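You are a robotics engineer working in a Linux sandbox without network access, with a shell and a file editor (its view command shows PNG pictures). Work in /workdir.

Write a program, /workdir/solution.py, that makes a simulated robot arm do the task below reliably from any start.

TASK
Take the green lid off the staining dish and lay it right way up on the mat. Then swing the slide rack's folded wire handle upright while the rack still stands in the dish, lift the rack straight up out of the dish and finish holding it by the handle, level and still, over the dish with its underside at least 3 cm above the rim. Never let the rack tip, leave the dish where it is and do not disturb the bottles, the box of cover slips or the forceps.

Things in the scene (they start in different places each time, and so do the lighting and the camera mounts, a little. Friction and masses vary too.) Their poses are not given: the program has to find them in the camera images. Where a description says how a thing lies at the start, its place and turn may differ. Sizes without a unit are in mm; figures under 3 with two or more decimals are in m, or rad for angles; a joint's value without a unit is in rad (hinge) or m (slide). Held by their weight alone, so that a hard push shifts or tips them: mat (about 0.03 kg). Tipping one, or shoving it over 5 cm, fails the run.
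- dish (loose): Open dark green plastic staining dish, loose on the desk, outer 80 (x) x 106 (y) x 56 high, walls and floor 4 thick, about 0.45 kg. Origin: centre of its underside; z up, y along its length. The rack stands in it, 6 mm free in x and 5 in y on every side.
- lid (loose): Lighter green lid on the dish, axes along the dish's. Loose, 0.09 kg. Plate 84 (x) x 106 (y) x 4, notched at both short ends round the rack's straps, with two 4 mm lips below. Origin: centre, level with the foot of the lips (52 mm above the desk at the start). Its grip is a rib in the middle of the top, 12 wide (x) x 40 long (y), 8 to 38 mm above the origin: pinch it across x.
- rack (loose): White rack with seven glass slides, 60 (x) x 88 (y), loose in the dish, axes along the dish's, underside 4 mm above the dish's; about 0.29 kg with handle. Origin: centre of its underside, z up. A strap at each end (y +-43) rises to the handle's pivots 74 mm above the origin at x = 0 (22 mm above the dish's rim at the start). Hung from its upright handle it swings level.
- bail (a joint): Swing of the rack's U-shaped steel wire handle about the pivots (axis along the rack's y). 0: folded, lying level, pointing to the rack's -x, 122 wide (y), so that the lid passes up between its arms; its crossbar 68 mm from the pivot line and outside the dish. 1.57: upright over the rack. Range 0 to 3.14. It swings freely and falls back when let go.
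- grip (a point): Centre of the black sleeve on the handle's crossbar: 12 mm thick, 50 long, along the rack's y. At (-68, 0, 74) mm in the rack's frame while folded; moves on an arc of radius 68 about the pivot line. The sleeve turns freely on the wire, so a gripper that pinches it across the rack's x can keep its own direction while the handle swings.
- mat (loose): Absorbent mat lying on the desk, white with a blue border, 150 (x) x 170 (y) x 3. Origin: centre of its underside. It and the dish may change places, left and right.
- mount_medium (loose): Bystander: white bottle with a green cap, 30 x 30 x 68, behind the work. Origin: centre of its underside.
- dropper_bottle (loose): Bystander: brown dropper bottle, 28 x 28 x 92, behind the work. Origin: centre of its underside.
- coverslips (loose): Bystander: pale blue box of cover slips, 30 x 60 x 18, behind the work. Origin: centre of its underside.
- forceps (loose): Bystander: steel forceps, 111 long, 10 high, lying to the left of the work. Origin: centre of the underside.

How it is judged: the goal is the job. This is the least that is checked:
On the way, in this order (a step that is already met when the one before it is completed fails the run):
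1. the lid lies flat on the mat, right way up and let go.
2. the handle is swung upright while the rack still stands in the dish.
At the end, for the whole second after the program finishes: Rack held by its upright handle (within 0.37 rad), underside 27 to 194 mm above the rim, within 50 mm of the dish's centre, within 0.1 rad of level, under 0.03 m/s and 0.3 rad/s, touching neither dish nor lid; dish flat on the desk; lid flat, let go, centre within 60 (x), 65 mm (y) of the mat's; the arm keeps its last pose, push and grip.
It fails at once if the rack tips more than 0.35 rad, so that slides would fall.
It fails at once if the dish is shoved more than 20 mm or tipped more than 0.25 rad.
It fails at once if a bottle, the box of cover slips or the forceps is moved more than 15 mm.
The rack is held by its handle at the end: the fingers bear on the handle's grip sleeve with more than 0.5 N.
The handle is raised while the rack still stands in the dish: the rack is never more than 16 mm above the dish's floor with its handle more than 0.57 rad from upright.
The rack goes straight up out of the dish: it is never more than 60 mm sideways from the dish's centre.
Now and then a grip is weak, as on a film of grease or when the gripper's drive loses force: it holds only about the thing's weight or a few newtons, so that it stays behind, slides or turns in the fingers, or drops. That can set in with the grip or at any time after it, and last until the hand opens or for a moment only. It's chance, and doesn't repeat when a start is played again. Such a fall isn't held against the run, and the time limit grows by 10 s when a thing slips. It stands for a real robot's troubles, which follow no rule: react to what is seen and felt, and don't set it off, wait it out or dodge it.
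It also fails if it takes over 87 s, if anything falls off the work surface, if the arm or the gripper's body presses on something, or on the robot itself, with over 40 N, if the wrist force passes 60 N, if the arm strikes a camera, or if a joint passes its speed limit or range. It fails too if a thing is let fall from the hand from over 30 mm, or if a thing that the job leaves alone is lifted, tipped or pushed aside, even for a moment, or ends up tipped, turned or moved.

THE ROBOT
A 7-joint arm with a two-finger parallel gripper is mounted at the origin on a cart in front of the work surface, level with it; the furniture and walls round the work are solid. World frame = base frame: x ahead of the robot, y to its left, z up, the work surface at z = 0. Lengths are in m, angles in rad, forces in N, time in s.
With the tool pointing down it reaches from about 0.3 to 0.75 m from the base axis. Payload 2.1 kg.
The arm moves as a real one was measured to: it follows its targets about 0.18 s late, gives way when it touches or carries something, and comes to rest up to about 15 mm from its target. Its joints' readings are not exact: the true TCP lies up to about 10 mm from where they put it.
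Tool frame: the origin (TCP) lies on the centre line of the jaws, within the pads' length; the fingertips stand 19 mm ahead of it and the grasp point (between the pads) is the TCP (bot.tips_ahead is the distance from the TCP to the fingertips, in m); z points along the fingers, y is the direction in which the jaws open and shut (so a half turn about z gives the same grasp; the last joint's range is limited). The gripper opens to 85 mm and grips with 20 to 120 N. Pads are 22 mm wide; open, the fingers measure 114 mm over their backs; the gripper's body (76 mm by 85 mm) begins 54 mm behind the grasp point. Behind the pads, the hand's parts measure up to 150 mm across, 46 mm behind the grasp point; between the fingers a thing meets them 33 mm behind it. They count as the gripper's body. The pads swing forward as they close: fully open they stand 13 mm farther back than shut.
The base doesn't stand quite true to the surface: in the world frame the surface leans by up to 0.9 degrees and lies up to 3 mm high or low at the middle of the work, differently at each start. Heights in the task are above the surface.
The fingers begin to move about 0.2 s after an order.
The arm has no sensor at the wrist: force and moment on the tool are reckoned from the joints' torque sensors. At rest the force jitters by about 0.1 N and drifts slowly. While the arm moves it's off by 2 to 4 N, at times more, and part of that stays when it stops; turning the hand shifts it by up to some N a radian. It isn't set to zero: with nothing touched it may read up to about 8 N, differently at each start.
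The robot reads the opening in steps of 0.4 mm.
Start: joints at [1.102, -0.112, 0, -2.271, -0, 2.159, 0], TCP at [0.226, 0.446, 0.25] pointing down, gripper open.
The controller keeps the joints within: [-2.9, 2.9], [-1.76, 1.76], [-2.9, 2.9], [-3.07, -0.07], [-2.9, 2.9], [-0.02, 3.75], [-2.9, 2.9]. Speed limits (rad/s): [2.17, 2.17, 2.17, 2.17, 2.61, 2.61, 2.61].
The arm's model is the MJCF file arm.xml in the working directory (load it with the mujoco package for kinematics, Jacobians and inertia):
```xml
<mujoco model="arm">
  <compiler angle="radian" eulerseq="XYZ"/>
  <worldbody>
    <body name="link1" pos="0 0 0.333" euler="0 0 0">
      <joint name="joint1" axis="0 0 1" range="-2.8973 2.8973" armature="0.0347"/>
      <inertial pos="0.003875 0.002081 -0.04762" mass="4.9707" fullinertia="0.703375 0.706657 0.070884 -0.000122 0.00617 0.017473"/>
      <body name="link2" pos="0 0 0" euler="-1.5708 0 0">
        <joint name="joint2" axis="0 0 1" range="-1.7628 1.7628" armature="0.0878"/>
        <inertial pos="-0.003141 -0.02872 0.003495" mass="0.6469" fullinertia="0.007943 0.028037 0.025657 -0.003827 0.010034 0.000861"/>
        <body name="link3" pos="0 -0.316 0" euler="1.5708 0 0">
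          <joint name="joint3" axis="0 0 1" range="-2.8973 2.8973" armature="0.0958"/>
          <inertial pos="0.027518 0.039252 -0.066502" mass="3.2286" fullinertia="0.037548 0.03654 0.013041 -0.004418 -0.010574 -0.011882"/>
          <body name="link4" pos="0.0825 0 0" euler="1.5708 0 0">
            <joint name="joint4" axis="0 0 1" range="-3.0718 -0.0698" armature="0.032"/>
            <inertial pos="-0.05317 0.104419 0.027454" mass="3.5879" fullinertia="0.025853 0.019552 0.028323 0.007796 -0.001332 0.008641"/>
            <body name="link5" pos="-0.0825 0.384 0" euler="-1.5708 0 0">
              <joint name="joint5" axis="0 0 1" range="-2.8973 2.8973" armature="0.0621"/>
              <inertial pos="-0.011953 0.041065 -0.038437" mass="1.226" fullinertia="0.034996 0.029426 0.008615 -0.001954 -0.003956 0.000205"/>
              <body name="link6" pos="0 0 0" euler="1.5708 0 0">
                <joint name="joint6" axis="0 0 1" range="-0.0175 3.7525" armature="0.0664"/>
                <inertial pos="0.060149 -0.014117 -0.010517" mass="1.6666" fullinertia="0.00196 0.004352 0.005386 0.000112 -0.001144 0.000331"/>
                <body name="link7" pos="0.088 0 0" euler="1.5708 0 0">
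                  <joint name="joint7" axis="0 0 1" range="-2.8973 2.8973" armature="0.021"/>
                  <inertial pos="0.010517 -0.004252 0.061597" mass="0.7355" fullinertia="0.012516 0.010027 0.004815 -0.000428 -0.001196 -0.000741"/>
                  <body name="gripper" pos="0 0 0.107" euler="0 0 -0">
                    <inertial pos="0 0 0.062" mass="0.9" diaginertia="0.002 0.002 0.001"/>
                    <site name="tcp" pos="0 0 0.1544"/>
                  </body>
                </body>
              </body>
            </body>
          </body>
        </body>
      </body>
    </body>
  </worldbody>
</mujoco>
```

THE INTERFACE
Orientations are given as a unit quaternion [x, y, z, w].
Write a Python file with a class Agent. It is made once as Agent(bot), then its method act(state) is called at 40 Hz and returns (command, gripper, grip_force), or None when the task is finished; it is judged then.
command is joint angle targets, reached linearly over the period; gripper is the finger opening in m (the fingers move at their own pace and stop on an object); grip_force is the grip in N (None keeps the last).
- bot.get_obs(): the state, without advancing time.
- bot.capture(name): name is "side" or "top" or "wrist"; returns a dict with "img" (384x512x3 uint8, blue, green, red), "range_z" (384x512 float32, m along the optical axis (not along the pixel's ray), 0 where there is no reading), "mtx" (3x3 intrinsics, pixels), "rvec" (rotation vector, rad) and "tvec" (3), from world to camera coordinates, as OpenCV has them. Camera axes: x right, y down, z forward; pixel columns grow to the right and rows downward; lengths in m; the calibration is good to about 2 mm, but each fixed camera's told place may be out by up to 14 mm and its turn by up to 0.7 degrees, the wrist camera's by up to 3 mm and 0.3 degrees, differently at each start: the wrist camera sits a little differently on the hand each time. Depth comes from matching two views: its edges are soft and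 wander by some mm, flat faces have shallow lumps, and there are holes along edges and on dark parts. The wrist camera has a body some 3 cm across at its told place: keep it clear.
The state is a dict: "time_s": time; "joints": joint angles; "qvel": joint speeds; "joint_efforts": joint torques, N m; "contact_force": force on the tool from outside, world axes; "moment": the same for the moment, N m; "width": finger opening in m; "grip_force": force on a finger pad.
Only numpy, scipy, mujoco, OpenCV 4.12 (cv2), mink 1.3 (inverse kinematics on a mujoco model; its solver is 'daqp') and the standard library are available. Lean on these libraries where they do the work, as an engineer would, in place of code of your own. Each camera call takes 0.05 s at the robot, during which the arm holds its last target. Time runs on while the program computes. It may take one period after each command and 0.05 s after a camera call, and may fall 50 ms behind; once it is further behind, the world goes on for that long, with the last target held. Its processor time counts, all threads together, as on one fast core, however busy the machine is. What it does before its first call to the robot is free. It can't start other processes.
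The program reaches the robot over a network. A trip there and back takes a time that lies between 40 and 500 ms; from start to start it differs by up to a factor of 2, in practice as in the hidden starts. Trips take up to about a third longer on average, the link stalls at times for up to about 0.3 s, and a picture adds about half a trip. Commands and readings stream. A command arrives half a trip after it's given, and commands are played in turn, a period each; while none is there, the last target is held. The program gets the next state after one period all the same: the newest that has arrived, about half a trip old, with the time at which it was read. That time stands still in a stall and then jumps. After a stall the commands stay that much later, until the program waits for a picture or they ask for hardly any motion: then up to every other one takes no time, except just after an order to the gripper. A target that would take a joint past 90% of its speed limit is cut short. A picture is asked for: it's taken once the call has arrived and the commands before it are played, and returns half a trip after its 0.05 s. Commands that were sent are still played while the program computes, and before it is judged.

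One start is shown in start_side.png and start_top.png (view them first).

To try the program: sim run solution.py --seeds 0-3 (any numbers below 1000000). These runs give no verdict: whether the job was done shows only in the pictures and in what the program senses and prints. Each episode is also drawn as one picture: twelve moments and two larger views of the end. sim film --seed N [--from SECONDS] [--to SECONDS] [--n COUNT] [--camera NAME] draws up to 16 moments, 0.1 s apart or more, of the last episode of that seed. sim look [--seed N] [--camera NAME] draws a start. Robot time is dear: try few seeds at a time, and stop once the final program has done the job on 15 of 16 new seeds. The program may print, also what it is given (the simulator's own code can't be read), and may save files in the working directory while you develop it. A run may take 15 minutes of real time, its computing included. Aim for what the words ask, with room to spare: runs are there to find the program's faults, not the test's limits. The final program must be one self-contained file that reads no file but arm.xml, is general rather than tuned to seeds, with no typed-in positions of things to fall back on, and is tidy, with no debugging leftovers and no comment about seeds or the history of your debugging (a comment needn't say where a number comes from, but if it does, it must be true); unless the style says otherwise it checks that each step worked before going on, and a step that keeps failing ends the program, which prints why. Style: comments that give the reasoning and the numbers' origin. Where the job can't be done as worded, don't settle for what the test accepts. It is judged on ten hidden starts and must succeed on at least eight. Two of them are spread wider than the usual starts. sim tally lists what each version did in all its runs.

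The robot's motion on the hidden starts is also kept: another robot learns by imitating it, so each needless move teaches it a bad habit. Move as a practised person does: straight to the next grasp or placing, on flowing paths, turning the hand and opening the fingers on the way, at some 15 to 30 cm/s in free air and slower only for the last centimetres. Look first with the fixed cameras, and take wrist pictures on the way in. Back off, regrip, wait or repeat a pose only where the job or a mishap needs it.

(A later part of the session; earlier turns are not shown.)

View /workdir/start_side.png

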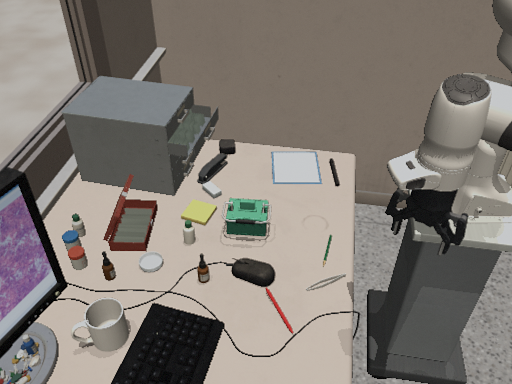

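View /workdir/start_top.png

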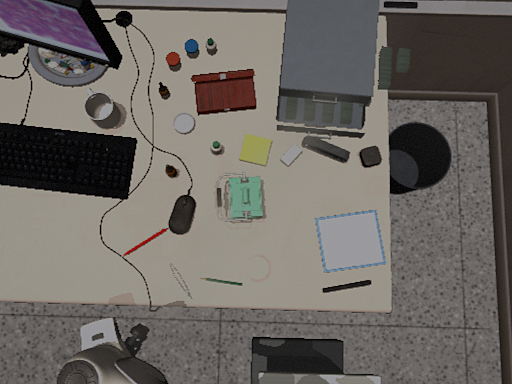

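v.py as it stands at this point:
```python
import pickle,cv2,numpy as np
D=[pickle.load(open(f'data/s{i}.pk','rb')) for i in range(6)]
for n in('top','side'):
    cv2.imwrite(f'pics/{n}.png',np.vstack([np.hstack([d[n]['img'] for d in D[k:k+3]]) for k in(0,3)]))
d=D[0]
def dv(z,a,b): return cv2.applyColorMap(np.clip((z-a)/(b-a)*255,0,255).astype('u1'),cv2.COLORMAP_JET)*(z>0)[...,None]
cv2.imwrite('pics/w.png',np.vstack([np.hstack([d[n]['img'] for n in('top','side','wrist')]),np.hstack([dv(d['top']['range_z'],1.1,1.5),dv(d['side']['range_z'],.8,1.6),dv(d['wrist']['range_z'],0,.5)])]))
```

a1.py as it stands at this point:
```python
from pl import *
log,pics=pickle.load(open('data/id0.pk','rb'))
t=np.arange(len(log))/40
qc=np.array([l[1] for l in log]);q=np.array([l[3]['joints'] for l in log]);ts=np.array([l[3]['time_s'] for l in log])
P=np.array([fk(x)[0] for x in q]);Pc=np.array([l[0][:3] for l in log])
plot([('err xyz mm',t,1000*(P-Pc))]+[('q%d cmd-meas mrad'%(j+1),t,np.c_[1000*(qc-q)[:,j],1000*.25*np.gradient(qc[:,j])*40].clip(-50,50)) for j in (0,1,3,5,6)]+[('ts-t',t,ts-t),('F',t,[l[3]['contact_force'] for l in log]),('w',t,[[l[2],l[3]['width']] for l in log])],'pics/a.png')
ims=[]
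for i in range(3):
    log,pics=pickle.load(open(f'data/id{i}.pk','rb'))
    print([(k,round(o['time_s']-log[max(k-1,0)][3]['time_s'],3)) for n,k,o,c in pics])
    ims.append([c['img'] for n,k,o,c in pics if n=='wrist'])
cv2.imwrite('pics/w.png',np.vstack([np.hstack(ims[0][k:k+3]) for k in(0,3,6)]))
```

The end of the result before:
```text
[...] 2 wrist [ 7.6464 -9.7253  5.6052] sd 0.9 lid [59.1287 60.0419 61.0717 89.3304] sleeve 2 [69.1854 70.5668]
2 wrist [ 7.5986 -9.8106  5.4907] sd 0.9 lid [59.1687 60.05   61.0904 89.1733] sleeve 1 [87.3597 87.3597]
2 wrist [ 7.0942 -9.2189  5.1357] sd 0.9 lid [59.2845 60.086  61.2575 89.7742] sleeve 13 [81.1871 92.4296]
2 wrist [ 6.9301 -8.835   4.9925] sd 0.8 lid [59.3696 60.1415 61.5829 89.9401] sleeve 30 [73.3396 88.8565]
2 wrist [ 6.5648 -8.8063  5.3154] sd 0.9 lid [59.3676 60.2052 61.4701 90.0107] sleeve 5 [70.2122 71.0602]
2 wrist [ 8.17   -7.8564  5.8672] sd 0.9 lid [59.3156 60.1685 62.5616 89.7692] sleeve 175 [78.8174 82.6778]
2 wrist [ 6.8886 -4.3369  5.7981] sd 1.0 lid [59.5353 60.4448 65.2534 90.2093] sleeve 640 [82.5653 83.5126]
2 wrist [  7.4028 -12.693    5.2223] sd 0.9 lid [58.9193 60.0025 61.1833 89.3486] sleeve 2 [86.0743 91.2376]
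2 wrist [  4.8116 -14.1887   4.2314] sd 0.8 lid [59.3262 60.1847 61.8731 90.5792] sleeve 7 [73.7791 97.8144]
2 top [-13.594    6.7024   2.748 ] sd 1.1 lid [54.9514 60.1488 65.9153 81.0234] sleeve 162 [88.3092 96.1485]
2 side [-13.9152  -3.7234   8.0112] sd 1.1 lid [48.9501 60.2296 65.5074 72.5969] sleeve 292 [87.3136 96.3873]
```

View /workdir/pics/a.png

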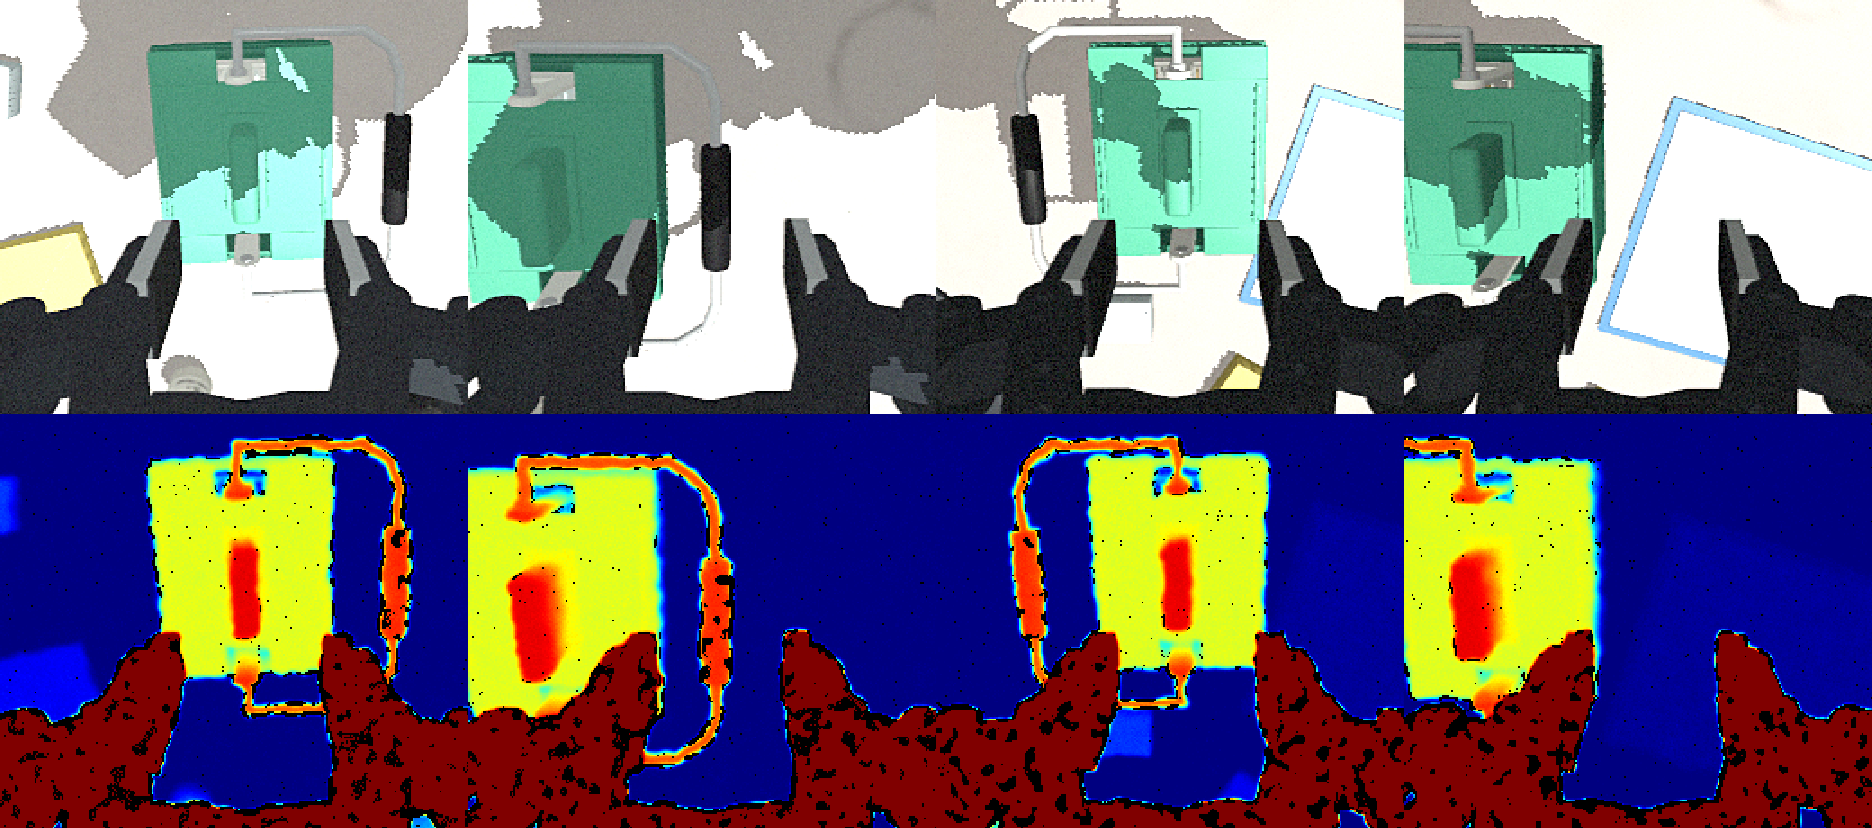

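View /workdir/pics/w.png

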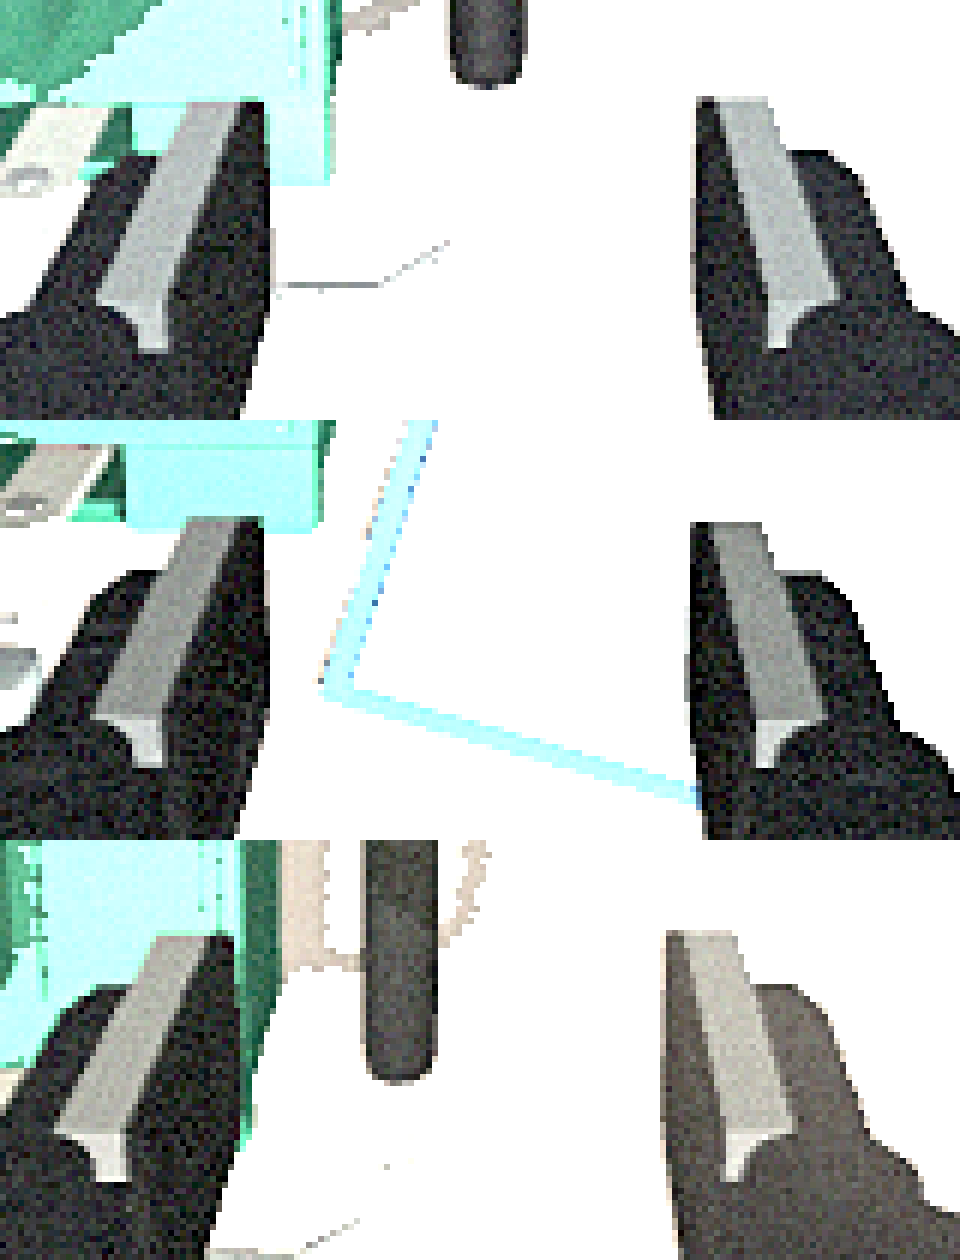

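```bash
cd /workdir; cat > solution.py <<'E'
"""Take the lid off a staining dish, swing the rack's handle upright and lift the rack out.

The top camera finds the dish and the mat roughly. Each grasp is then measured with the wrist
camera on the way in, which cancels most of the error of the joint readings. The hand always
points down, so a pose is (x, y, z, yaw). Its jaws close along the dish's x for both grasps.

The job is written as generators: each `yield` is one control period.
"""
from collections import deque, namedtuple

import cv2
import mink
import mujoco
import numpy as np
from scipy.spatial.transform import Rotation

DT = 1 / 40
UP = np.array([0.0, 0.0, 1.0, 0.0])

# Sizes from the task description, in m. Pairs are half sizes (long side, short side).
DISH_HALF, RIM_HEIGHT = np.array([0.053, 0.040]), 0.056
LID_HALF = np.array([0.053, 0.042])
PLATE_TOP = 0.008                   # above the foot of the lid's lips
PLATE_ON_DISH = 0.052 + PLATE_TOP   # above the desk
RIB_HEIGHT = 0.030                  # above the plate
MAT_HALF, MAT_THICKNESS = np.array([0.085, 0.075]), 0.003
PLATE_ON_MAT = MAT_THICKNESS + PLATE_TOP
RACK_FLOOR = 0.004                  # the rack's underside above the desk, in the dish
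PIVOT_HEIGHT = RACK_FLOOR + 0.074
BAIL_RADIUS, BAIL_HALF_WIDTH = 0.068, 0.061
SLEEVE_RADIUS, SLEEVE_LENGTH = 0.006, 0.050
LID_WEIGHT, RACK_WEIGHT = 0.09 * 9.81, 0.29 * 9.81

# Rib and sleeve are both 12 mm thick. This opening leaves 12 mm on either side, and the inner
# finger stays outside the dish's wall, which is 22 mm from the sleeve.
OPENING = 0.036
HELD_WIDTHS = (0.008, 0.016)
GRIP_FORCE = 50.0
RIB_GRASP = 0.026       # TCP above the plate: the tips, 19 mm ahead, stay 7 mm clear of it
SLEEVE_GRASP = 0.003    # TCP above the sleeve: the tips stay 6 mm above the level of the rim
LID_LIFT = 0.062        # the lips clear the handle (84 mm) even if the rib slides 23 mm to the tips
RACK_CLEARANCE = 0.052  # underside above the rim: 30 mm asked, plus room for sag and slide
FREE_SPEED = 0.30       # m/s
TURN_SPEED = 1.5        # rad/s
TRIES = 4

Plane = namedtuple("Plane", "point normal")
Lid = namedtuple("Lid", "pose height tilt whole")   # pose: centre of the plate's top; long axis
Sleeve = namedtuple("Sleeve", "pose height")        # pose: centre; yaw of its axis


class Failure(Exception):
    """A step cannot be done; the message says why."""


# ---------------------------------------------------------------------------------- geometry

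def axes(yaw):
    """Rows: the level unit vectors along and across a heading."""
    c, s = np.cos(yaw), np.sin(yaw)
    return np.array([[c, s], [-s, c]])


def local(xy, pose):
    """Level coordinates (along, across) of points relative to a pose."""
    return (xy[..., :2] - pose[:2]) @ axes(pose[3]).T


def shifted(pose, along=0.0, across=0.0, up=0.0):
    return pose + np.r_[np.array([along, across]) @ axes(pose[3]), up, 0.0]


def nearest_yaw(yaw, wanted, period=np.pi):
    """The angle nearest to `wanted` that equals `yaw` up to a symmetry."""
    return wanted + (yaw - wanted + period / 2) % period - period / 2


def rectangle(points):
    """Centre, half sizes (long, short) and long-axis yaw of the least rectangle round points."""
    centre, size, angle = cv2.minAreaRect(points[:, :2].astype(np.float32))
    yaw = np.radians(angle) + (np.pi / 2 if size[0] < size[1] else 0.0)
    return np.array(centre), np.sort(size)[::-1] / 2, yaw


def fit_plane(points, tolerance, max_tilt):
    """The plane that most of the points lie on (RANSAC, then least squares), or None."""
    if len(points) < 100:
        return None
    points = points[::len(points) // 1500 + 1].astype(float)
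    a, b, c = points[np.random.default_rng(0).integers(len(points), size=(3, 60))]
    normals = np.cross(b - a, c - a)
    normals /= np.linalg.norm(normals, axis=1, keepdims=True) + 1e-12
    inside = np.abs(points @ normals.T - np.sum(a * normals, axis=1)) < tolerance
    inside &= np.abs(normals[:, 2]) > np.cos(max_tilt)
    inside = inside[:, inside.sum(axis=0).argmax()]
    if inside.sum() < 50:
        return None
    for _ in range(3):
        centre = points[inside].mean(axis=0)
        normal = np.linalg.eigh(np.cov(points[inside].T))[1][:, 0]
        inside = np.abs((points - centre) @ normal) < tolerance
    return Plane(centre, normal * np.sign(normal[2]))


# -------------------------------------------------------------------------------- perception

def blobs(mask, bridge):
    """Masks of the five largest connected parts, largest first; gaps under `bridge` px join."""
    joined = cv2.dilate(mask.astype(np.uint8), np.ones((bridge, bridge), np.uint8))
    _, labels, stats, _ = cv2.connectedComponentsWithStats(joined)
    for label in np.argsort(-stats[1:, cv2.CC_STAT_AREA])[:5]:
        yield mask & (labels == label + 1)


def largest_blob(mask, bridge=3):
    return next(blobs(mask, bridge), mask)


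class View:
    """One picture as world points, with heights above the desk as that same picture shows it."""

    def __init__(self, shot):
        depth, mtx = shot["range_z"], shot["mtx"]
        self.rotation = cv2.Rodrigues(np.asarray(shot["rvec"], float))[0]
        self.origin = -self.rotation.T @ np.ravel(shot["tvec"])
        rows, cols = np.indices(depth.shape, dtype=np.float32)
        pixels = np.dstack([cols, rows, np.ones_like(rows)])
        self.rays = cv2.transform(pixels, self.rotation.T @ np.linalg.inv(mtx))
        self.points = self.origin.astype(np.float32) + self.rays * depth[..., None]
        self.depth, self.valid = depth, depth > 0

        # The desk is z = 0 up to the calibration errors; 40 mm covers their sum.
        near_desk = self.valid & (np.abs(self.points[..., 2]) < 0.04)
        self.desk = fit_plane(self.points[::3, ::3][near_desk[::3, ::3]], 0.002, 0.1)
        if self.desk is None:
            raise Failure("the desk is not in the picture")
        self.height = self.above(self.desk)

        # Hue and saturation survive the arm's hard shadow. Measured OpenCV hues: lid and dish
        # about 78, the mat's border about 104, both with a saturation of 100 or more.
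        hue, saturation, value = cv2.split(cv2.cvtColor(shot["img"], cv2.COLOR_BGR2HSV))
        self.green = (hue > 62) & (hue < 92) & (saturation > 60) & (value > 25)
        self.blue = (hue > 94) & (hue < 118) & (saturation > 50) & (value > 40)
        self.dark = (value < 60) & ~(self.green & (saturation > 110))

    def above(self, plane):
        return self.points @ plane.normal.astype(np.float32) - plane.point @ plane.normal

    def cast(self, mask, plane, offset=0.0):
        """Where the rays of the masked pixels meet a plane: sharper than their own depth."""
        rays = self.rays[mask]
        reach = ((plane.point - self.origin) @ plane.normal + offset) / (rays @ plane.normal)
        return self.origin + rays * reach[:, None]


def survey(view):
    """Rough poses of the closed dish and the mat, and points on other tall things (top camera)."""
    radius = np.hypot(view.points[..., 0], view.points[..., 1])
    reachable = view.valid & (radius > 0.25) & (radius < 0.85)

    def best_rectangle(mask, height, half, name):
        fits = [rectangle(view.cast(blob, view.desk, height)) for blob in blobs(mask, 5)]
        fits = [(np.abs(size - half).max(), centre, yaw) for centre, size, yaw in fits]
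        if not fits or min(fit[0] for fit in fits) > 0.015:
            raise Failure(f"the top camera does not show the {name}")
        _, centre, yaw = min(fits, key=lambda fit: fit[0])
        return np.r_[centre, 0.0, yaw]

    dish = best_rectangle(reachable & view.green & (view.height > 0.03) & (view.height < 0.11),
                          PLATE_ON_DISH, LID_HALF, "lid")
    mat = best_rectangle(reachable & view.blue & (np.abs(view.height) < 0.02),
                         MAT_THICKNESS, MAT_HALF, "mat")
    tall = view.points[reachable & (view.height > 0.025), :2]
    # Dish and handle lie within 0.1 m of the dish's centre; they are taken from their model.
    tall = tall[(np.linalg.norm(tall - dish[:2], axis=1) > 0.11)
                & (np.linalg.norm(tall - mat[:2], axis=1) < 0.16)]
    return dish, mat, tall


def find_lid(view, dish=None):
    """The lid in a wrist picture, or None unless it shows with its rib upwards."""
    green = view.green & view.valid & (view.height > 0.003)
    if dish is not None:
        # Once the lid is off, the dish's walls are the other large green thing.
        in_dish = np.all(np.abs(local(view.points[green], dish)) < DISH_HALF + 0.008, axis=1)
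        green[green] = ~(in_dish & (view.height[green] < RIM_HEIGHT + 0.002))
    green = largest_blob(green, 5)
    plane = fit_plane(view.points[green], 0.002, 0.7)
    if plane is None:
        return None
    rise = view.above(plane)
    rib = largest_blob(green & (np.abs(rise - RIB_HEIGHT) < 0.005))
    if rib.sum() < 40:
        return None
    rib_centre, _, rib_yaw = rectangle(view.cast(rib, plane, RIB_HEIGHT))
    centre, half, yaw = rectangle(view.cast(green & (np.abs(rise) < 0.003), plane))

    # The plate's outline is the better ruler, but the fingers may hide part of it.
    whole = np.abs(half - LID_HALF).max() < 0.003
    if not whole:
        centre = rib_centre - RIB_HEIGHT * plane.normal[:2]
        yaw = nearest_yaw(yaw, rib_yaw, np.pi / 2)
    z = plane.point[2] - (centre - plane.point[:2]) @ plane.normal[:2] / plane.normal[2]
    height = (np.r_[centre, z] - view.desk.point) @ view.desk.normal
    tilt = np.arccos(min(1.0, plane.normal @ view.desk.normal))
    return Lid(np.r_[centre, z, yaw], height, tilt, whole)


def find_sleeve(view, dish):
    """The handle's black sleeve in a wrist picture, anywhere on its arc, or None."""
    # The fingers are black too, but lie within 0.16 m of the camera.
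    mask = view.dark & (view.depth > 0.17)
    mask &= (view.height > PIVOT_HEIGHT - 0.010) & (view.height < PIVOT_HEIGHT + 0.085)
    mask[mask] = np.all(np.abs(local(view.points[mask], dish)) < [0.045, 0.095], axis=1)
    for blob in blobs(mask, 7):
        if blob.sum() < 60:
            continue
        # The depth is that of the upper half of a cylinder: its median lies about 0.8 radius
        # above the axis.
        height = np.median(view.height[blob]) - 0.8 * SLEEVE_RADIUS
        # Dark parts have holes in their depth; the colour fills those in.
        outline = cv2.dilate(blob.astype(np.uint8), np.ones((5, 5), np.uint8)).astype(bool)
        outline &= view.dark & (blob | ~view.valid)
        points = view.cast(outline, view.desk, height)
        centre, half, yaw = rectangle(points)
        if 0.6 * SLEEVE_LENGTH < 2 * half[0] < 1.3 * SLEEVE_LENGTH and half[1] < 0.011:
            return Sleeve(np.r_[centre, points[:, 2].mean(), yaw], height)
    return None


def camera_offset(view):
    """How far the pictures put things off along the jaws, from where they put the two fingers."""
    # The camera's told place in the tool frame; its image x is the tool's -y.
    camera_y = -0.0057
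    fingers = (view.depth > 0.11) & (view.depth < 0.15)
    y = camera_y - (view.points[fingers] - view.origin) @ view.rotation[0]
    y = y[np.abs(y) < OPENING / 2 + 0.02]
    if min(np.sum(y < 0), np.sum(y > 0)) < 100:
        return 0.0
    # The pads' inner faces are the points nearest the middle, and are symmetric about it.
    inner = np.percentile(y[y > 0], 15), np.percentile(y[y < 0], 85)
    return float(np.clip(np.mean(inner), -0.004, 0.004))


# ------------------------------------------------------------------------------------ motion

class Stroke:
    """A displacement whose speed rises and falls in cosine ramps.

    Strokes that overlap in time add up to one path with rounded corners.
    """

    def __init__(self, delta, ramp, speed=FREE_SPEED, start=0.0):
        self.delta, self.ramp, self.start = np.asarray(delta, float), ramp, start
        cruise = max(np.linalg.norm(self.delta[:3]) / speed, abs(self.delta[3]) / TURN_SPEED)
        self.duration = max(cruise, ramp) + ramp

    @property
    def end(self):
        return self.start + self.duration

    def progress(self, t):
        def run_up(s):  # distance covered, in seconds at full speed
            r = np.clip(s, 0.0, self.ramp)
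            return (r - self.ramp / np.pi * np.sin(np.pi * r / self.ramp)) / 2 + np.maximum(s - self.ramp, 0.0)

        cruise = self.duration - self.ramp
        return (run_up(t - self.start) - run_up(t - self.start - cruise)) / cruise

    def time_at(self, share):
        times = np.linspace(self.start, self.end, 50)
        return float(np.interp(share, self.progress(times), times))


def level(delta):
    return delta * (1 - UP)


class Arm:
    """Turns a smooth hand path into joint targets that make the soft arm follow it.

    Logged free-air moves fit an impedance law, joint springs and dampers plus Cartesian ones at
    the flange, acting against dry friction and a constant torque. The numbers below are from
    that fit. Each target is set ahead of the path by just the spring stretch that the motion
    needs; a slow integrator takes up what is left.
    """

    JOINT_K = np.diag([40.0, 30, 50, 25, 35, 25, 10])
    JOINT_D = np.diag([4.5, 6.2, 5, 5.1, 3, 2.1, 1])
    FLANGE_K = np.diag([400.0] * 3 + [15.0] * 3)
    FLANGE_D = np.diag([37.0] * 3 + [2.0] * 3)
    # Joints 3 and 5 stay at zero while the hand points down, and are left to stick there.
    FRICTION = np.array([0.72, 1.15, 0, 1.05, 0, 0.57, 0.51])
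    BIAS = np.array([-0.42, -1.52, 0, 0.95, 0, 0.11, 0])

    def __init__(self, joints):
        self.model = mujoco.MjModel.from_xml_path("arm.xml")
        self.data = mujoco.MjData(self.model)
        self.config = mink.Configuration(self.model, np.array(joints, float))
        self.hand_task = mink.FrameTask("tcp", "site", 1.0, 1.0, lm_damping=1e-3)
        self.elbow_task = mink.PostureTask(self.model, [0, 0, 0.1, 0, 0, 0, 0])
        self.elbow_task.set_target(np.zeros(7))

        self.pose = self.hand_pose(joints)
        self.path = deque([self.pose] * 40, maxlen=40)
        self.q, self.qvel = self.solve(self.pose, 5), np.zeros(7)
        self.sliding = np.zeros(7)      # the side of its friction band that each joint is on
        self.support = 0.0              # share of BIAS applied; ramps in so the start has no jerk
        self.trim = np.zeros(4)
        self.load = 0.0                 # N hanging from the hand
        self.delay = 0.2                # s from a command to the state that shows it
        self.read_at = -1.0

    def hand_pose(self, joints):
        self.data.qpos[:] = joints
        mujoco.mj_kinematics(self.model, self.data)
        site = self.data.site("tcp")
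        # With the hand pointing down, yaw = joint 1 - joint 7, which picks the right turn.
        yaw = nearest_yaw(np.arctan2(site.xmat[3], site.xmat[0]), joints[0] - joints[6], 2 * np.pi)
        return np.r_[site.xpos, yaw]

    def solve(self, pose, iterations=2):
        down = Rotation.from_euler("xz", [np.pi, pose[3]]).as_matrix()
        self.hand_task.set_target(
            mink.SE3.from_rotation_and_translation(mink.SO3.from_matrix(down), pose[:3]))
        for _ in range(iterations):
            step = mink.solve_ik(self.config, [self.hand_task, self.elbow_task], 1.0, "daqp", 1e-6)
            self.config.integrate_inplace(step, 1.0)
        return self.config.q.copy()

    def correct(self, state):
        """Integrate the tracking error; for free air only, since it would fight a contact."""
        if state["time_s"] <= self.read_at:
            return
        self.read_at = state["time_s"]
        # The link's delay wavers, so compare with the nearest pose sent about that long ago.
        age = int(np.clip(round(self.delay / DT), 3, 34))
        sent = np.array(self.path)[-age - 4:-age + 2]
        if np.linalg.norm(sent[-1, :3] - sent[0, :3]) > 0.12 * 5 * DT:
            return
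        errors = sent - self.hand_pose(state["joints"])
        error = errors[np.linalg.norm(errors[:, :3], axis=1).argmin()] * [1, 1, 1, 0]
        # A gain of 0.5 / (loop delay) settles without overshoot; the arm itself lags 0.18 s.
        self.trim += np.clip(error, -0.004, 0.004) * DT * 0.5 / (self.delay + 0.18)
        self.trim = np.clip(self.trim, -0.008, 0.008)

    def target(self):
        self.path.append(self.pose)
        q = self.solve(self.pose + self.trim)
        qvel = (q - self.q) / DT
        qacc = (qvel - self.qvel) / DT
        # Friction changes side once a joint has reversed by about a milliradian.
        self.sliding = np.clip(self.sliding + np.clip((q - self.q) / 0.0005, -0.5, 0.5), -1, 1)
        self.support = min(1.0, self.support + 0.2)
        self.q, self.qvel = q, qvel

        model, data = self.model, self.data
        data.qpos[:] = q
        mujoco.mj_forward(model, data)
        flange, tcp, inertial = np.zeros((6, 7)), np.zeros((3, 7)), np.zeros(7)
        mujoco.mj_jacBody(model, data, flange[:3], flange[3:], model.body("gripper").id)
        mujoco.mj_jacSite(model, data, tcp, None, model.site("tcp").id)
        mujoco.mj_mulM(model, data, inertial, qacc)
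        torque = (inertial + (self.JOINT_D + flange.T @ self.FLANGE_D @ flange) @ qvel
                  + self.FRICTION * self.sliding + self.BIAS * self.support + tcp[2] * self.load)
        stretch = np.linalg.solve(self.JOINT_K + flange.T @ self.FLANGE_K @ flange, torque)
        return np.clip(q + stretch, *(model.jnt_range + [0.03, -0.03]).T)


# --------------------------------------------------------------------------------------- job

class Agent:
    def __init__(self, bot):
        self.bot = bot
        self.state = bot.get_obs()
        self.arm = Arm(self.state["joints"])
        self.opening = self.state["width"]
        self.free = True            # nothing but air, or a thing that hangs, resists the hand
        self.offset = 0.0           # see camera_offset
        self.dish = self.mat = self.tall = self.side = None
        self.job = self.run()

    def act(self, state):
        self.state = state
        try:
            next(self.job)
        except StopIteration:
            return None
        except Failure as failure:
            print(f"Stopped at {self.state['time_s']:.1f} s: {failure}.")
            return None
        if self.free:
            self.arm.correct(self.state)
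        return self.arm.target(), self.opening, GRIP_FORCE

    def run(self):
        self.dish, self.mat, self.tall = survey(View(self.bot.capture("top")))
        # The first picture takes 0.05 s less than the delay seen in the logged moves.
        self.arm.delay = self.bot.get_obs()["time_s"] - self.state["time_s"] + 0.05
        lid = yield from self.approach_dish()
        yield from self.move_lid(lid)
        yield from self.raise_rack()

    # ---- moves

    def follow(self, path, duration, keep_going=None):
        """Play path(t). If keep_going() fails on the way, brake and return False."""
        for step in range(1, int(np.ceil(duration / DT)) + 1):
            if keep_going and not keep_going():
                velocity = self.arm.path[-1] - self.arm.path[-2]
                for share in (1 + np.cos(np.linspace(0, np.pi, 9)[1:])) / 2:
                    self.arm.pose = self.arm.pose + velocity * share
                    yield
                return False
            self.arm.pose = path(step * DT)
            yield
        return True

    def glide(self, *strokes, keep_going=None):
        start = self.arm.pose
        return (yield from self.follow(
            lambda t: start + sum(s.delta * s.progress(t) for s in strokes),
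            max(s.end for s in strokes), keep_going))

    def descend_to(self, goal):
        """Come down on a grasp, lined up with it before the last centimetres."""
        delta = goal - self.arm.pose
        across = Stroke(level(delta), 0.25)
        down = Stroke(delta * UP, 0.42, 0.2)
        down.start = max(0.0, across.end - down.time_at(0.55))
        yield from self.glide(across, down)

    def rise_to(self, goal):
        """Go over to a higher pose, first drawing the fingers up off what they stand round."""
        delta = goal - self.arm.pose
        up = Stroke(delta * UP, 0.38)
        share = 0.035 / delta[2] if delta[2] > 0.05 else 0.0
        yield from self.glide(up, Stroke(level(delta), 0.42, start=up.time_at(share)))

    def wait(self, seconds, until=lambda: False):
        for _ in range(round(seconds / DT)):
            if until():
                return True
            yield
        return until()

    def look(self):
        view = View(self.bot.capture("wrist"))
        self.state = self.bot.get_obs()
        # The arm stood still during the call, so the path's recent past is its present pose.
        self.arm.path.extend([self.arm.pose] * self.arm.path.maxlen)
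        return view

    def hand_at(self, thing, up):
        """The hand's pose for a thing seen by the wrist camera, by the shorter turn."""
        pose = np.r_[thing[:3], nearest_yaw(thing[3], self.arm.pose[3])]
        # The hand points down, so its y is the opposite of `across`.
        return shifted(pose, across=self.offset, up=up)

    # ---- grip

    def holding(self):
        return HELD_WIDTHS[0] < self.state["width"] < HELD_WIDTHS[1]

    def gripping(self):
        return self.holding() and self.state["grip_force"] > 0.3 * GRIP_FORCE

    def close(self):
        self.free, self.opening = False, 0.0
        yield from self.wait(1.2 + self.arm.delay,
                             lambda: self.gripping() or self.state["width"] < HELD_WIDTHS[0])
        return self.gripping()

    def opened(self):
        return self.state["width"] > HELD_WIDTHS[1] + 0.004

    def release(self):
        self.opening, self.arm.load = OPENING, 0.0
        if not (yield from self.wait(2.0, self.opened)):
            raise Failure("the fingers do not open")
        self.free = True

    # ---- lid

    def approach_dish(self):
        """Fly to the closed dish, measure it and return its lid."""
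        # Of the two equal grasps take the one that turns the last joint less.
        rough = self.dish.copy()
        rough[3] = nearest_yaw(rough[3], np.arctan2(rough[1], rough[0]))
        # From 0.16 m the tips are 50 mm over the rib. The camera is behind the fingers, so
        # 15 mm of overshoot keeps them from hiding the lid's far end.
        self.opening = OPENING
        yield from self.glide(Stroke(shifted(rough, along=0.015, up=0.16) - self.arm.pose, 0.55))
        view = self.look()
        self.offset = camera_offset(view)
        lid = find_lid(view)
        if lid is None or abs(lid.height - PLATE_ON_DISH) > 0.006:
            lid, view = yield from self.search_lid(rough, None)

        self.dish = np.r_[lid.pose[:2], lid.pose[2] - lid.height, nearest_yaw(lid.pose[3], rough[3])]
        # The top camera's error is nearly the same at the mat as at the dish.
        error = self.dish[:2] - rough[:2]
        self.mat[:2] += error
        self.tall = self.tall + error
        self.mat[2] = self.dish[2]

        sleeve = find_sleeve(view, self.dish)
        if sleeve is not None:
            self.side = np.sign(local(sleeve.pose, self.dish)[1])
        return lid

    def search_lid(self, guess, dish):
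        """Look for the lid from higher up, near a guess, until it shows whole."""
        pose, lid = np.r_[guess[:2], 0.21, self.arm.pose[3]], None
        for _ in range(TRIES):
            yield from self.rise_to(shifted(pose, along=0.02))
            view = self.look()
            lid = find_lid(view, dish)
            if lid is None:
                pose = pose + 0.05 * UP
                continue
            # A leaning lid looks shorter from above, so it never counts as whole.
            if (lid.whole or lid.tilt > 0.15) and np.linalg.norm(lid.pose[:2] - pose[:2]) < 0.07:
                break
            pose = self.hand_at(lid.pose, 0.15)
        if lid is None:
            raise Failure("the lid is nowhere to be seen with its rib upwards")
        return lid, view

    def clearance(self, poses):
        """Level gap between the carried lid, with the fingers' links, and anything tall."""
        reach = BAIL_RADIUS + SLEEVE_RADIUS
        low = -reach if self.side in (None, -1) else -DISH_HALF[1]
        high = reach if self.side in (None, 1) else DISH_HALF[1]
        grid = np.stack(np.meshgrid(np.linspace(-1, 1, 9) * (BAIL_HALF_WIDTH + 0.002),
                                    np.linspace(low, high, 9)), axis=-1).reshape(-1, 2)
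        things = np.vstack([self.dish[:2] + grid @ axes(self.dish[3]), self.tall[::3]])
        # At the handle's height the links stand out beyond the plate; 15 mm is allowed for them.
        half = LID_HALF + [0.0, 0.015]
        return np.array([(np.abs(local(things, pose)) - half).max(axis=1).min() for pose in poses])

    def overhang(self, pose):
        """How far the lid's worst corner would stick out over the mat's edge (negative: inside)."""
        corners = LID_HALF * np.array([[1, 1], [1, -1], [-1, 1], [-1, -1]])
        return (np.abs(local(pose[:2] + corners @ axes(pose[3]), self.mat)) - MAT_HALF).max()

    def spot_on_mat(self, yaw):
        """The middle of the mat, or as near as keeps 20 mm from the dish and the bystanders."""
        steps = np.linspace(-0.03, 0.03, 9)
        spots = np.array([np.r_[shifted(self.mat, a, b)[:3], yaw] for a in steps for b in steps])
        cost = (3 * np.maximum(0.02 - self.clearance(spots), 0)
                + 2 * np.maximum([self.overhang(spot) + 0.005 for spot in spots], 0)
                + np.linalg.norm(spots[:, :2] - self.mat[:2], axis=1))
        return spots[cost.argmin()]

    def lies_on_mat(self, lid):
        # In a close picture the mat may pass for the desk, hence 6 mm of tolerance in height.
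        return (lid is not None and lid.tilt < 0.06 and abs(lid.height - PLATE_ON_MAT) < 0.006
                and self.overhang(lid.pose) < 0.012)

    def carry_lid(self, lid, spot):
        """Lift the gripped lid, take it over and set it down. False if it is lost on the way."""
        start = self.arm.pose
        # Aim 4 mm too low: that covers the error in the mat's height and presses with about 2 N.
        goal = shifted(spot, up=PLATE_ON_MAT + RIB_GRASP - 0.004)
        delta = goal - start
        shares = np.linspace(0, 1, 21)
        blocked = self.clearance(start + shares[:, None] * delta) < 0.01
        lift = 0.02
        if blocked.any():
            lift = max(lift, PLATE_ON_DISH + LID_LIFT - lid.height)

        # The notches pass the straps with a few mm to spare, so the first part is straight up.
        up = Stroke(lift * UP, 0.42, 0.2)
        over = Stroke(level(delta), 0.45, start=up.time_at(0.65))
        clear = shares[blocked].max() if blocked.any() else 0.0
        down = Stroke((delta[2] - lift) * UP, 0.55, 0.2, start=max(up.end, over.time_at(clear) - 0.1))
        down.start = max(down.start, over.end - down.time_at(0.7))

        self.arm.load = LID_WEIGHT
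        forces = []

        def unhindered():
            # A lid that has slid in the fingers lands early. The force is off by up to 4 N in
            # motion, so only 7 N over its usual reading counts.
            forces.append(self.state["contact_force"][2])
            landed = (self.arm.pose[2] < goal[2] + 0.02
                      and np.mean(forces[-3:]) > np.median(forces) + 7)
            return self.holding() and not landed

        yield from self.glide(up, over, down, keep_going=unhindered)
        return self.holding()

    def move_lid(self, lid):
        for _ in range(TRIES + 1):
            yield from self.descend_to(self.hand_at(lid.pose, RIB_GRASP + 0.011 * np.tan(lid.tilt)))
            spot = self.spot_on_mat(self.arm.pose[3])
            if (yield from self.close()) and (yield from self.carry_lid(lid, spot)):
                # The fingers start 0.2 s after the order; the picture is taken while they open.
                self.opening = OPENING
                yield from self.wait(0.25)
                lid = find_lid(self.look(), self.dish)
                yield from self.release()
                if self.lies_on_mat(lid):
                    return
                print("The lid does not lie flat on the mat; looking again.")
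                guess = self.arm.pose
            else:
                print("The grip on the lid failed; looking for it.")
                guess = self.arm.hand_pose(self.state["joints"])
                yield from self.release()
            lid, _ = yield from self.search_lid(guess, self.dish)
            if self.lies_on_mat(lid):
                return
        raise Failure("the lid could not be laid on the mat")

    # ---- rack

    def approach_sleeve(self, side):
        """Go to the handle and return its sleeve. With `side` None, look from over the dish."""
        for attempt in range(TRIES):
            if side is None:
                # High enough for the tips to clear an upright handle (0.152 m).
                pose = shifted(self.dish, along=0.015, up=0.2 + 0.02 * attempt)
            else:
                pose = shifted(self.dish, along=0.012, across=side * BAIL_RADIUS, up=0.14)
            pose[3] = nearest_yaw(pose[3], self.arm.pose[3])
            yield from self.rise_to(pose)
            sleeve = find_sleeve(self.look(), self.dish)
            if sleeve is not None:
                return sleeve
            side = None
        raise Failure("the handle's sleeve is nowhere to be seen")

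    def swing_up(self, sleeve):
        """Take the gripped sleeve along its arc to the top. False if it is lost on the way."""
        start = self.arm.pose
        across = local(sleeve.pose, np.r_[self.dish[:3], start[3]])[1]
        rise = sleeve.height - PIVOT_HEIGHT
        # The angle is counted from upright. A folded handle is taken as exactly level, so that
        # the arc's centre follows from the grasp wherever the rack stands in its 6 mm of play.
        angle = np.sign(across) * np.pi / 2 if rise < 0.008 else np.arctan2(across, rise)
        pivot = shifted(start, across=-BAIL_RADIUS * np.sin(angle), up=-BAIL_RADIUS * np.cos(angle))
        timing = Stroke(BAIL_RADIUS * angle * UP, 0.55, 0.12)

        def arc(t):
            left = angle * (1 - timing.progress(t))
            return shifted(pivot, across=BAIL_RADIUS * np.sin(left), up=BAIL_RADIUS * np.cos(left))

        return (yield from self.follow(arc, timing.end, self.holding))

    def lift_rack(self):
        start = self.arm.pose
        stroke = Stroke((RIM_HEIGHT - RACK_FLOOR + RACK_CLEARANCE) * UP, 0.7, 0.12)

        def path(t):
            self.arm.load = RACK_WEIGHT * min(1.0, t / 0.4)
            return start + stroke.delta * stroke.progress(t)

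        return (yield from self.follow(path, stroke.end, self.holding))

    def raise_rack(self):
        side = self.side
        for _ in range(TRIES):
            sleeve = yield from self.approach_sleeve(side)
            grasp = self.hand_at(sleeve.pose, SLEEVE_GRASP)
            # The dish's yaw is measured better than the short sleeve's, unless the rack has turned.
            dish_yaw = nearest_yaw(self.dish[3], grasp[3])
            if abs(dish_yaw - grasp[3]) < 0.05:
                grasp[3] = dish_yaw
            yield from self.descend_to(grasp)
            if ((yield from self.close()) and (yield from self.swing_up(sleeve))
                    and (yield from self.lift_rack())):
                yield from self.wait(0.2)
                self.look()
                if self.holding():
                    return
            print("The grip on the handle failed; looking for it.")
            yield from self.release()
            side = None
        raise Failure("the rack could not be lifted by its handle")
E
cat > t1.py <<'E'
import pickle,time,numpy as np,solution as S
np.set_printoptions(precision=4,suppress=True,linewidth=170)
for i in range(6):
    d=pickle.load(open(f'data/s{i}.pk','rb'));t=time.process_time();r=S.survey(S.View(d['top']));print(r[0],r[1],len(r[2]),time.process_time()-t)
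for i in range(3):
    log,pics=pickle.load(open(f'data/id{i}.pk','rb'));dish=None
    for n,k,o,c in pics:
        if n!='wrist':continue
        t=time.process_time();v=S.View(c);l=S.find_lid(v)
        if dish is None: dish=l.pose
        s=S.find_sleeve(v,dish);off=S.camera_offset(v)
        print(i,k,l and (l.pose,round(l.height,4),round(l.tilt,3),bool(l.whole)),s and (S.local(s.pose,dish),round(s.height,4),round(S.nearest_yaw(s.pose[3]-dish[3],0),3)),'off %.4f w %.3f'%(off,o['width']),round(time.process_time()-t,3))
E
OMP_NUM_THREADS=1 python t1.py | sed 's/np.float64//g;s/array//g'
```

```text
[0.5761 0.0718 0.     0.363 ] [0.5939 0.2245 0.     1.6376] 253 0.013958844999999998
[ 0.5591 -0.0191  0.      0.08  ] [0.5916 0.2078 0.     1.3691] 167 0.010423077000000003
[0.5924 0.1453 0.     1.1681] [ 0.548  -0.0459  0.      1.6991] 0 0.008954356999999968
[ 0.5164 -0.0554  0.      2.8022] [0.5131 0.205  0.     1.5169] 0 0.010122306999999997
[ 0.5559 -0.0848  0.      2.0082] [0.5171 0.1781 0.     1.2887] 0 0.009125047999999969
[0.5536 0.1793 0.     1.7915] [0.5222 0.0158 0.     1.366 ] 0 0.010102693999999968
0 88 (([0.5974, 0.1437, 0.0684, 1.1725]), (0.06), (0.002), True) (([0.0027, 0.0676]), (0.078), (-0.002)) off 0.0000 w 0.085 0.015
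0 108 (([0.5973, 0.1435, 0.0683, 1.1745]), (0.06), (0.002), True) (([0.0027, 0.0676]), (0.0779), (-0.003)) off 0.0000 w 0.085 0.017
0 164 (([0.5969, 0.1445, 0.068 , 1.1749]), (0.06), (0.0), True) (([0.0027, 0.0687]), (0.0779), (0.002)) off -0.0013 w 0.045 0.011
0 228 (([0.5958, 0.1438, 0.0678, 1.1746]), (0.06), (0.002), True) (([0.0027, 0.0695]), (0.0781), (0.009)) off -0.0013 w 0.045 0.014
0 300 (([0.597 , 0.1435, 0.0681, 1.1664]), (0.06), (0.005), True) (([0.0026, 0.0683]), (0.078), (0.002)) off -0.0011 w 0.012 0.011
0 364 (([0.5967, 0.1451, 0.0693, 1.1703]), (0.06), (0.001), True) (([0.0041, 0.0682]), (0.078), (0.01)) off -0.0012 w 0.040 0.012
0 428 (([0.5954, 0.1461, 0.0693, 1.1912]), (0.06), (0.001), True) (([0.0045, 0.0695]), (0.0782), (0.008)) off -0.0012 w 0.040 0.011
0 612 (([0.5995, 0.1429, 0.0683, 1.1694]), (0.06), (0.005), True) (([0.0025, 0.0656]), (0.0776), (0.017)) off -0.0002 w 0.000 0.01
0 896 (([0.5964, 0.1429, 0.0685, 1.1717]), (0.0601), (0.003), True) (([0.001 , 0.0688]), (0.0788), (0.003)) off 0.0000 w 0.085 0.011
1 88 (([0.5801, 0.0661, 0.0625, 0.3599]), (0.0601), (0.0), True) (([ 0.0023, -0.0677]), (0.0777), (0.014)) off 0.0000 w 0.085 0.011
1 108 (([0.5797, 0.0649, 0.0624, 0.3749]), (0.0601), (0.001), True) (([ 0.0011, -0.0676]), (0.0781), (0.014)) off 0.0000 w 0.085 0.011
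1 164 (([0.5794, 0.0664, 0.062 , 0.3653]), (0.06), (0.001), True) (([ 0.0014, -0.0671]), (0.0777), (0.006)) off -0.0004 w 0.045 0.011
1 228 (([0.5787, 0.0663, 0.0619, 0.37  ]), (0.06), (0.001), True) (([ 0.0009, -0.0665]), (0.0775), (0.006)) off -0.0005 w 0.045 0.011
1 300 (([0.5796, 0.0663, 0.0623, 0.371 ]), (0.06), (0.002), True) (([ 0.0017, -0.0675]), (0.0779), (0.006)) off -0.0008 w 0.012 0.011
1 364 (([0.5796, 0.0682, 0.0626, 0.3726]), (0.06), (0.003), True) (([ 0.0021, -0.0665]), (0.0771), (0.024)) off -0.0005 w 0.040 0.011
1 428 (([0.5787, 0.0686, 0.0624, 0.3708]), (0.0599), (0.004), True) (([ 0.0025, -0.0659]), (0.0773), (0.009)) off -0.0005 w 0.040 0.011
1 612 (([0.5813, 0.0644, 0.0625, 0.3585]), (0.06), (0.003), True) (([ 0.0025, -0.0689]), (0.0769), (-0.018)) off -0.0002 w 0.000 0.011
1 896 (([0.5772, 0.0643, 0.0626, 0.3744]), (0.0594), (0.003), True) (([ 0.0007, -0.0681]), (0.0773), (0.006)) off 0.0000 w 0.085 0.01
2 88 (([ 0.5368, -0.0835,  0.0672,  2.8046]), (0.06), (0.0), True) (([-0.0047, -0.0694]), (0.0763), (0.003)) off 0.0000 w 0.085 0.011
2 108 (([ 0.5371, -0.0837,  0.0672,  2.8054]), (0.06), (0.001), True) (([-0.0051, -0.0699]), (0.0739), (-0.001)) off 0.0000 w 0.085 0.01
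2 164 (([ 0.5365, -0.0831,  0.0667,  2.8186]), (0.0601), (0.002), True) (([ 0.0007, -0.0685]), (0.0776), (0.009)) off 0.0018 w 0.045 0.01
2 228 (([ 0.5345, -0.0816,  0.0665,  2.8134]), (0.0601), (0.001), True) (([ 0.0047, -0.0677]), (0.078), (-0.002)) off 0.0019 w 0.045 0.01
2 300 (([ 0.537 , -0.0829,  0.067 ,  2.8079]), (0.0603), (0.006), True) (([-0.0041, -0.0696]), (0.0769), (0.021)) off 0.0013 w 0.012 0.01
2 364 (([ 0.5369, -0.0802,  0.0672,  2.812 ]), (0.06), (0.003), True) (([-0.0041, -0.0704]), (0.0779), (0.014)) off 0.0017 w 0.040 0.01
2 428 (([ 0.5362, -0.079 ,  0.0668,  2.8188]), (0.0603), (0.009), False) (([-0.0031, -0.0709]), (0.0779), (0.013)) off 0.0018 w 0.040 0.011
2 612 (([ 0.5383, -0.0849,  0.0675,  2.8178]), (0.06), (0.002), True) None off 0.0003 w 0.000 0.009
2 896 (([ 0.533 , -0.0837,  0.0669,  2.8004]), (0.0601), (0.005), True) None off 0.0000 w 0.085 0.01
```

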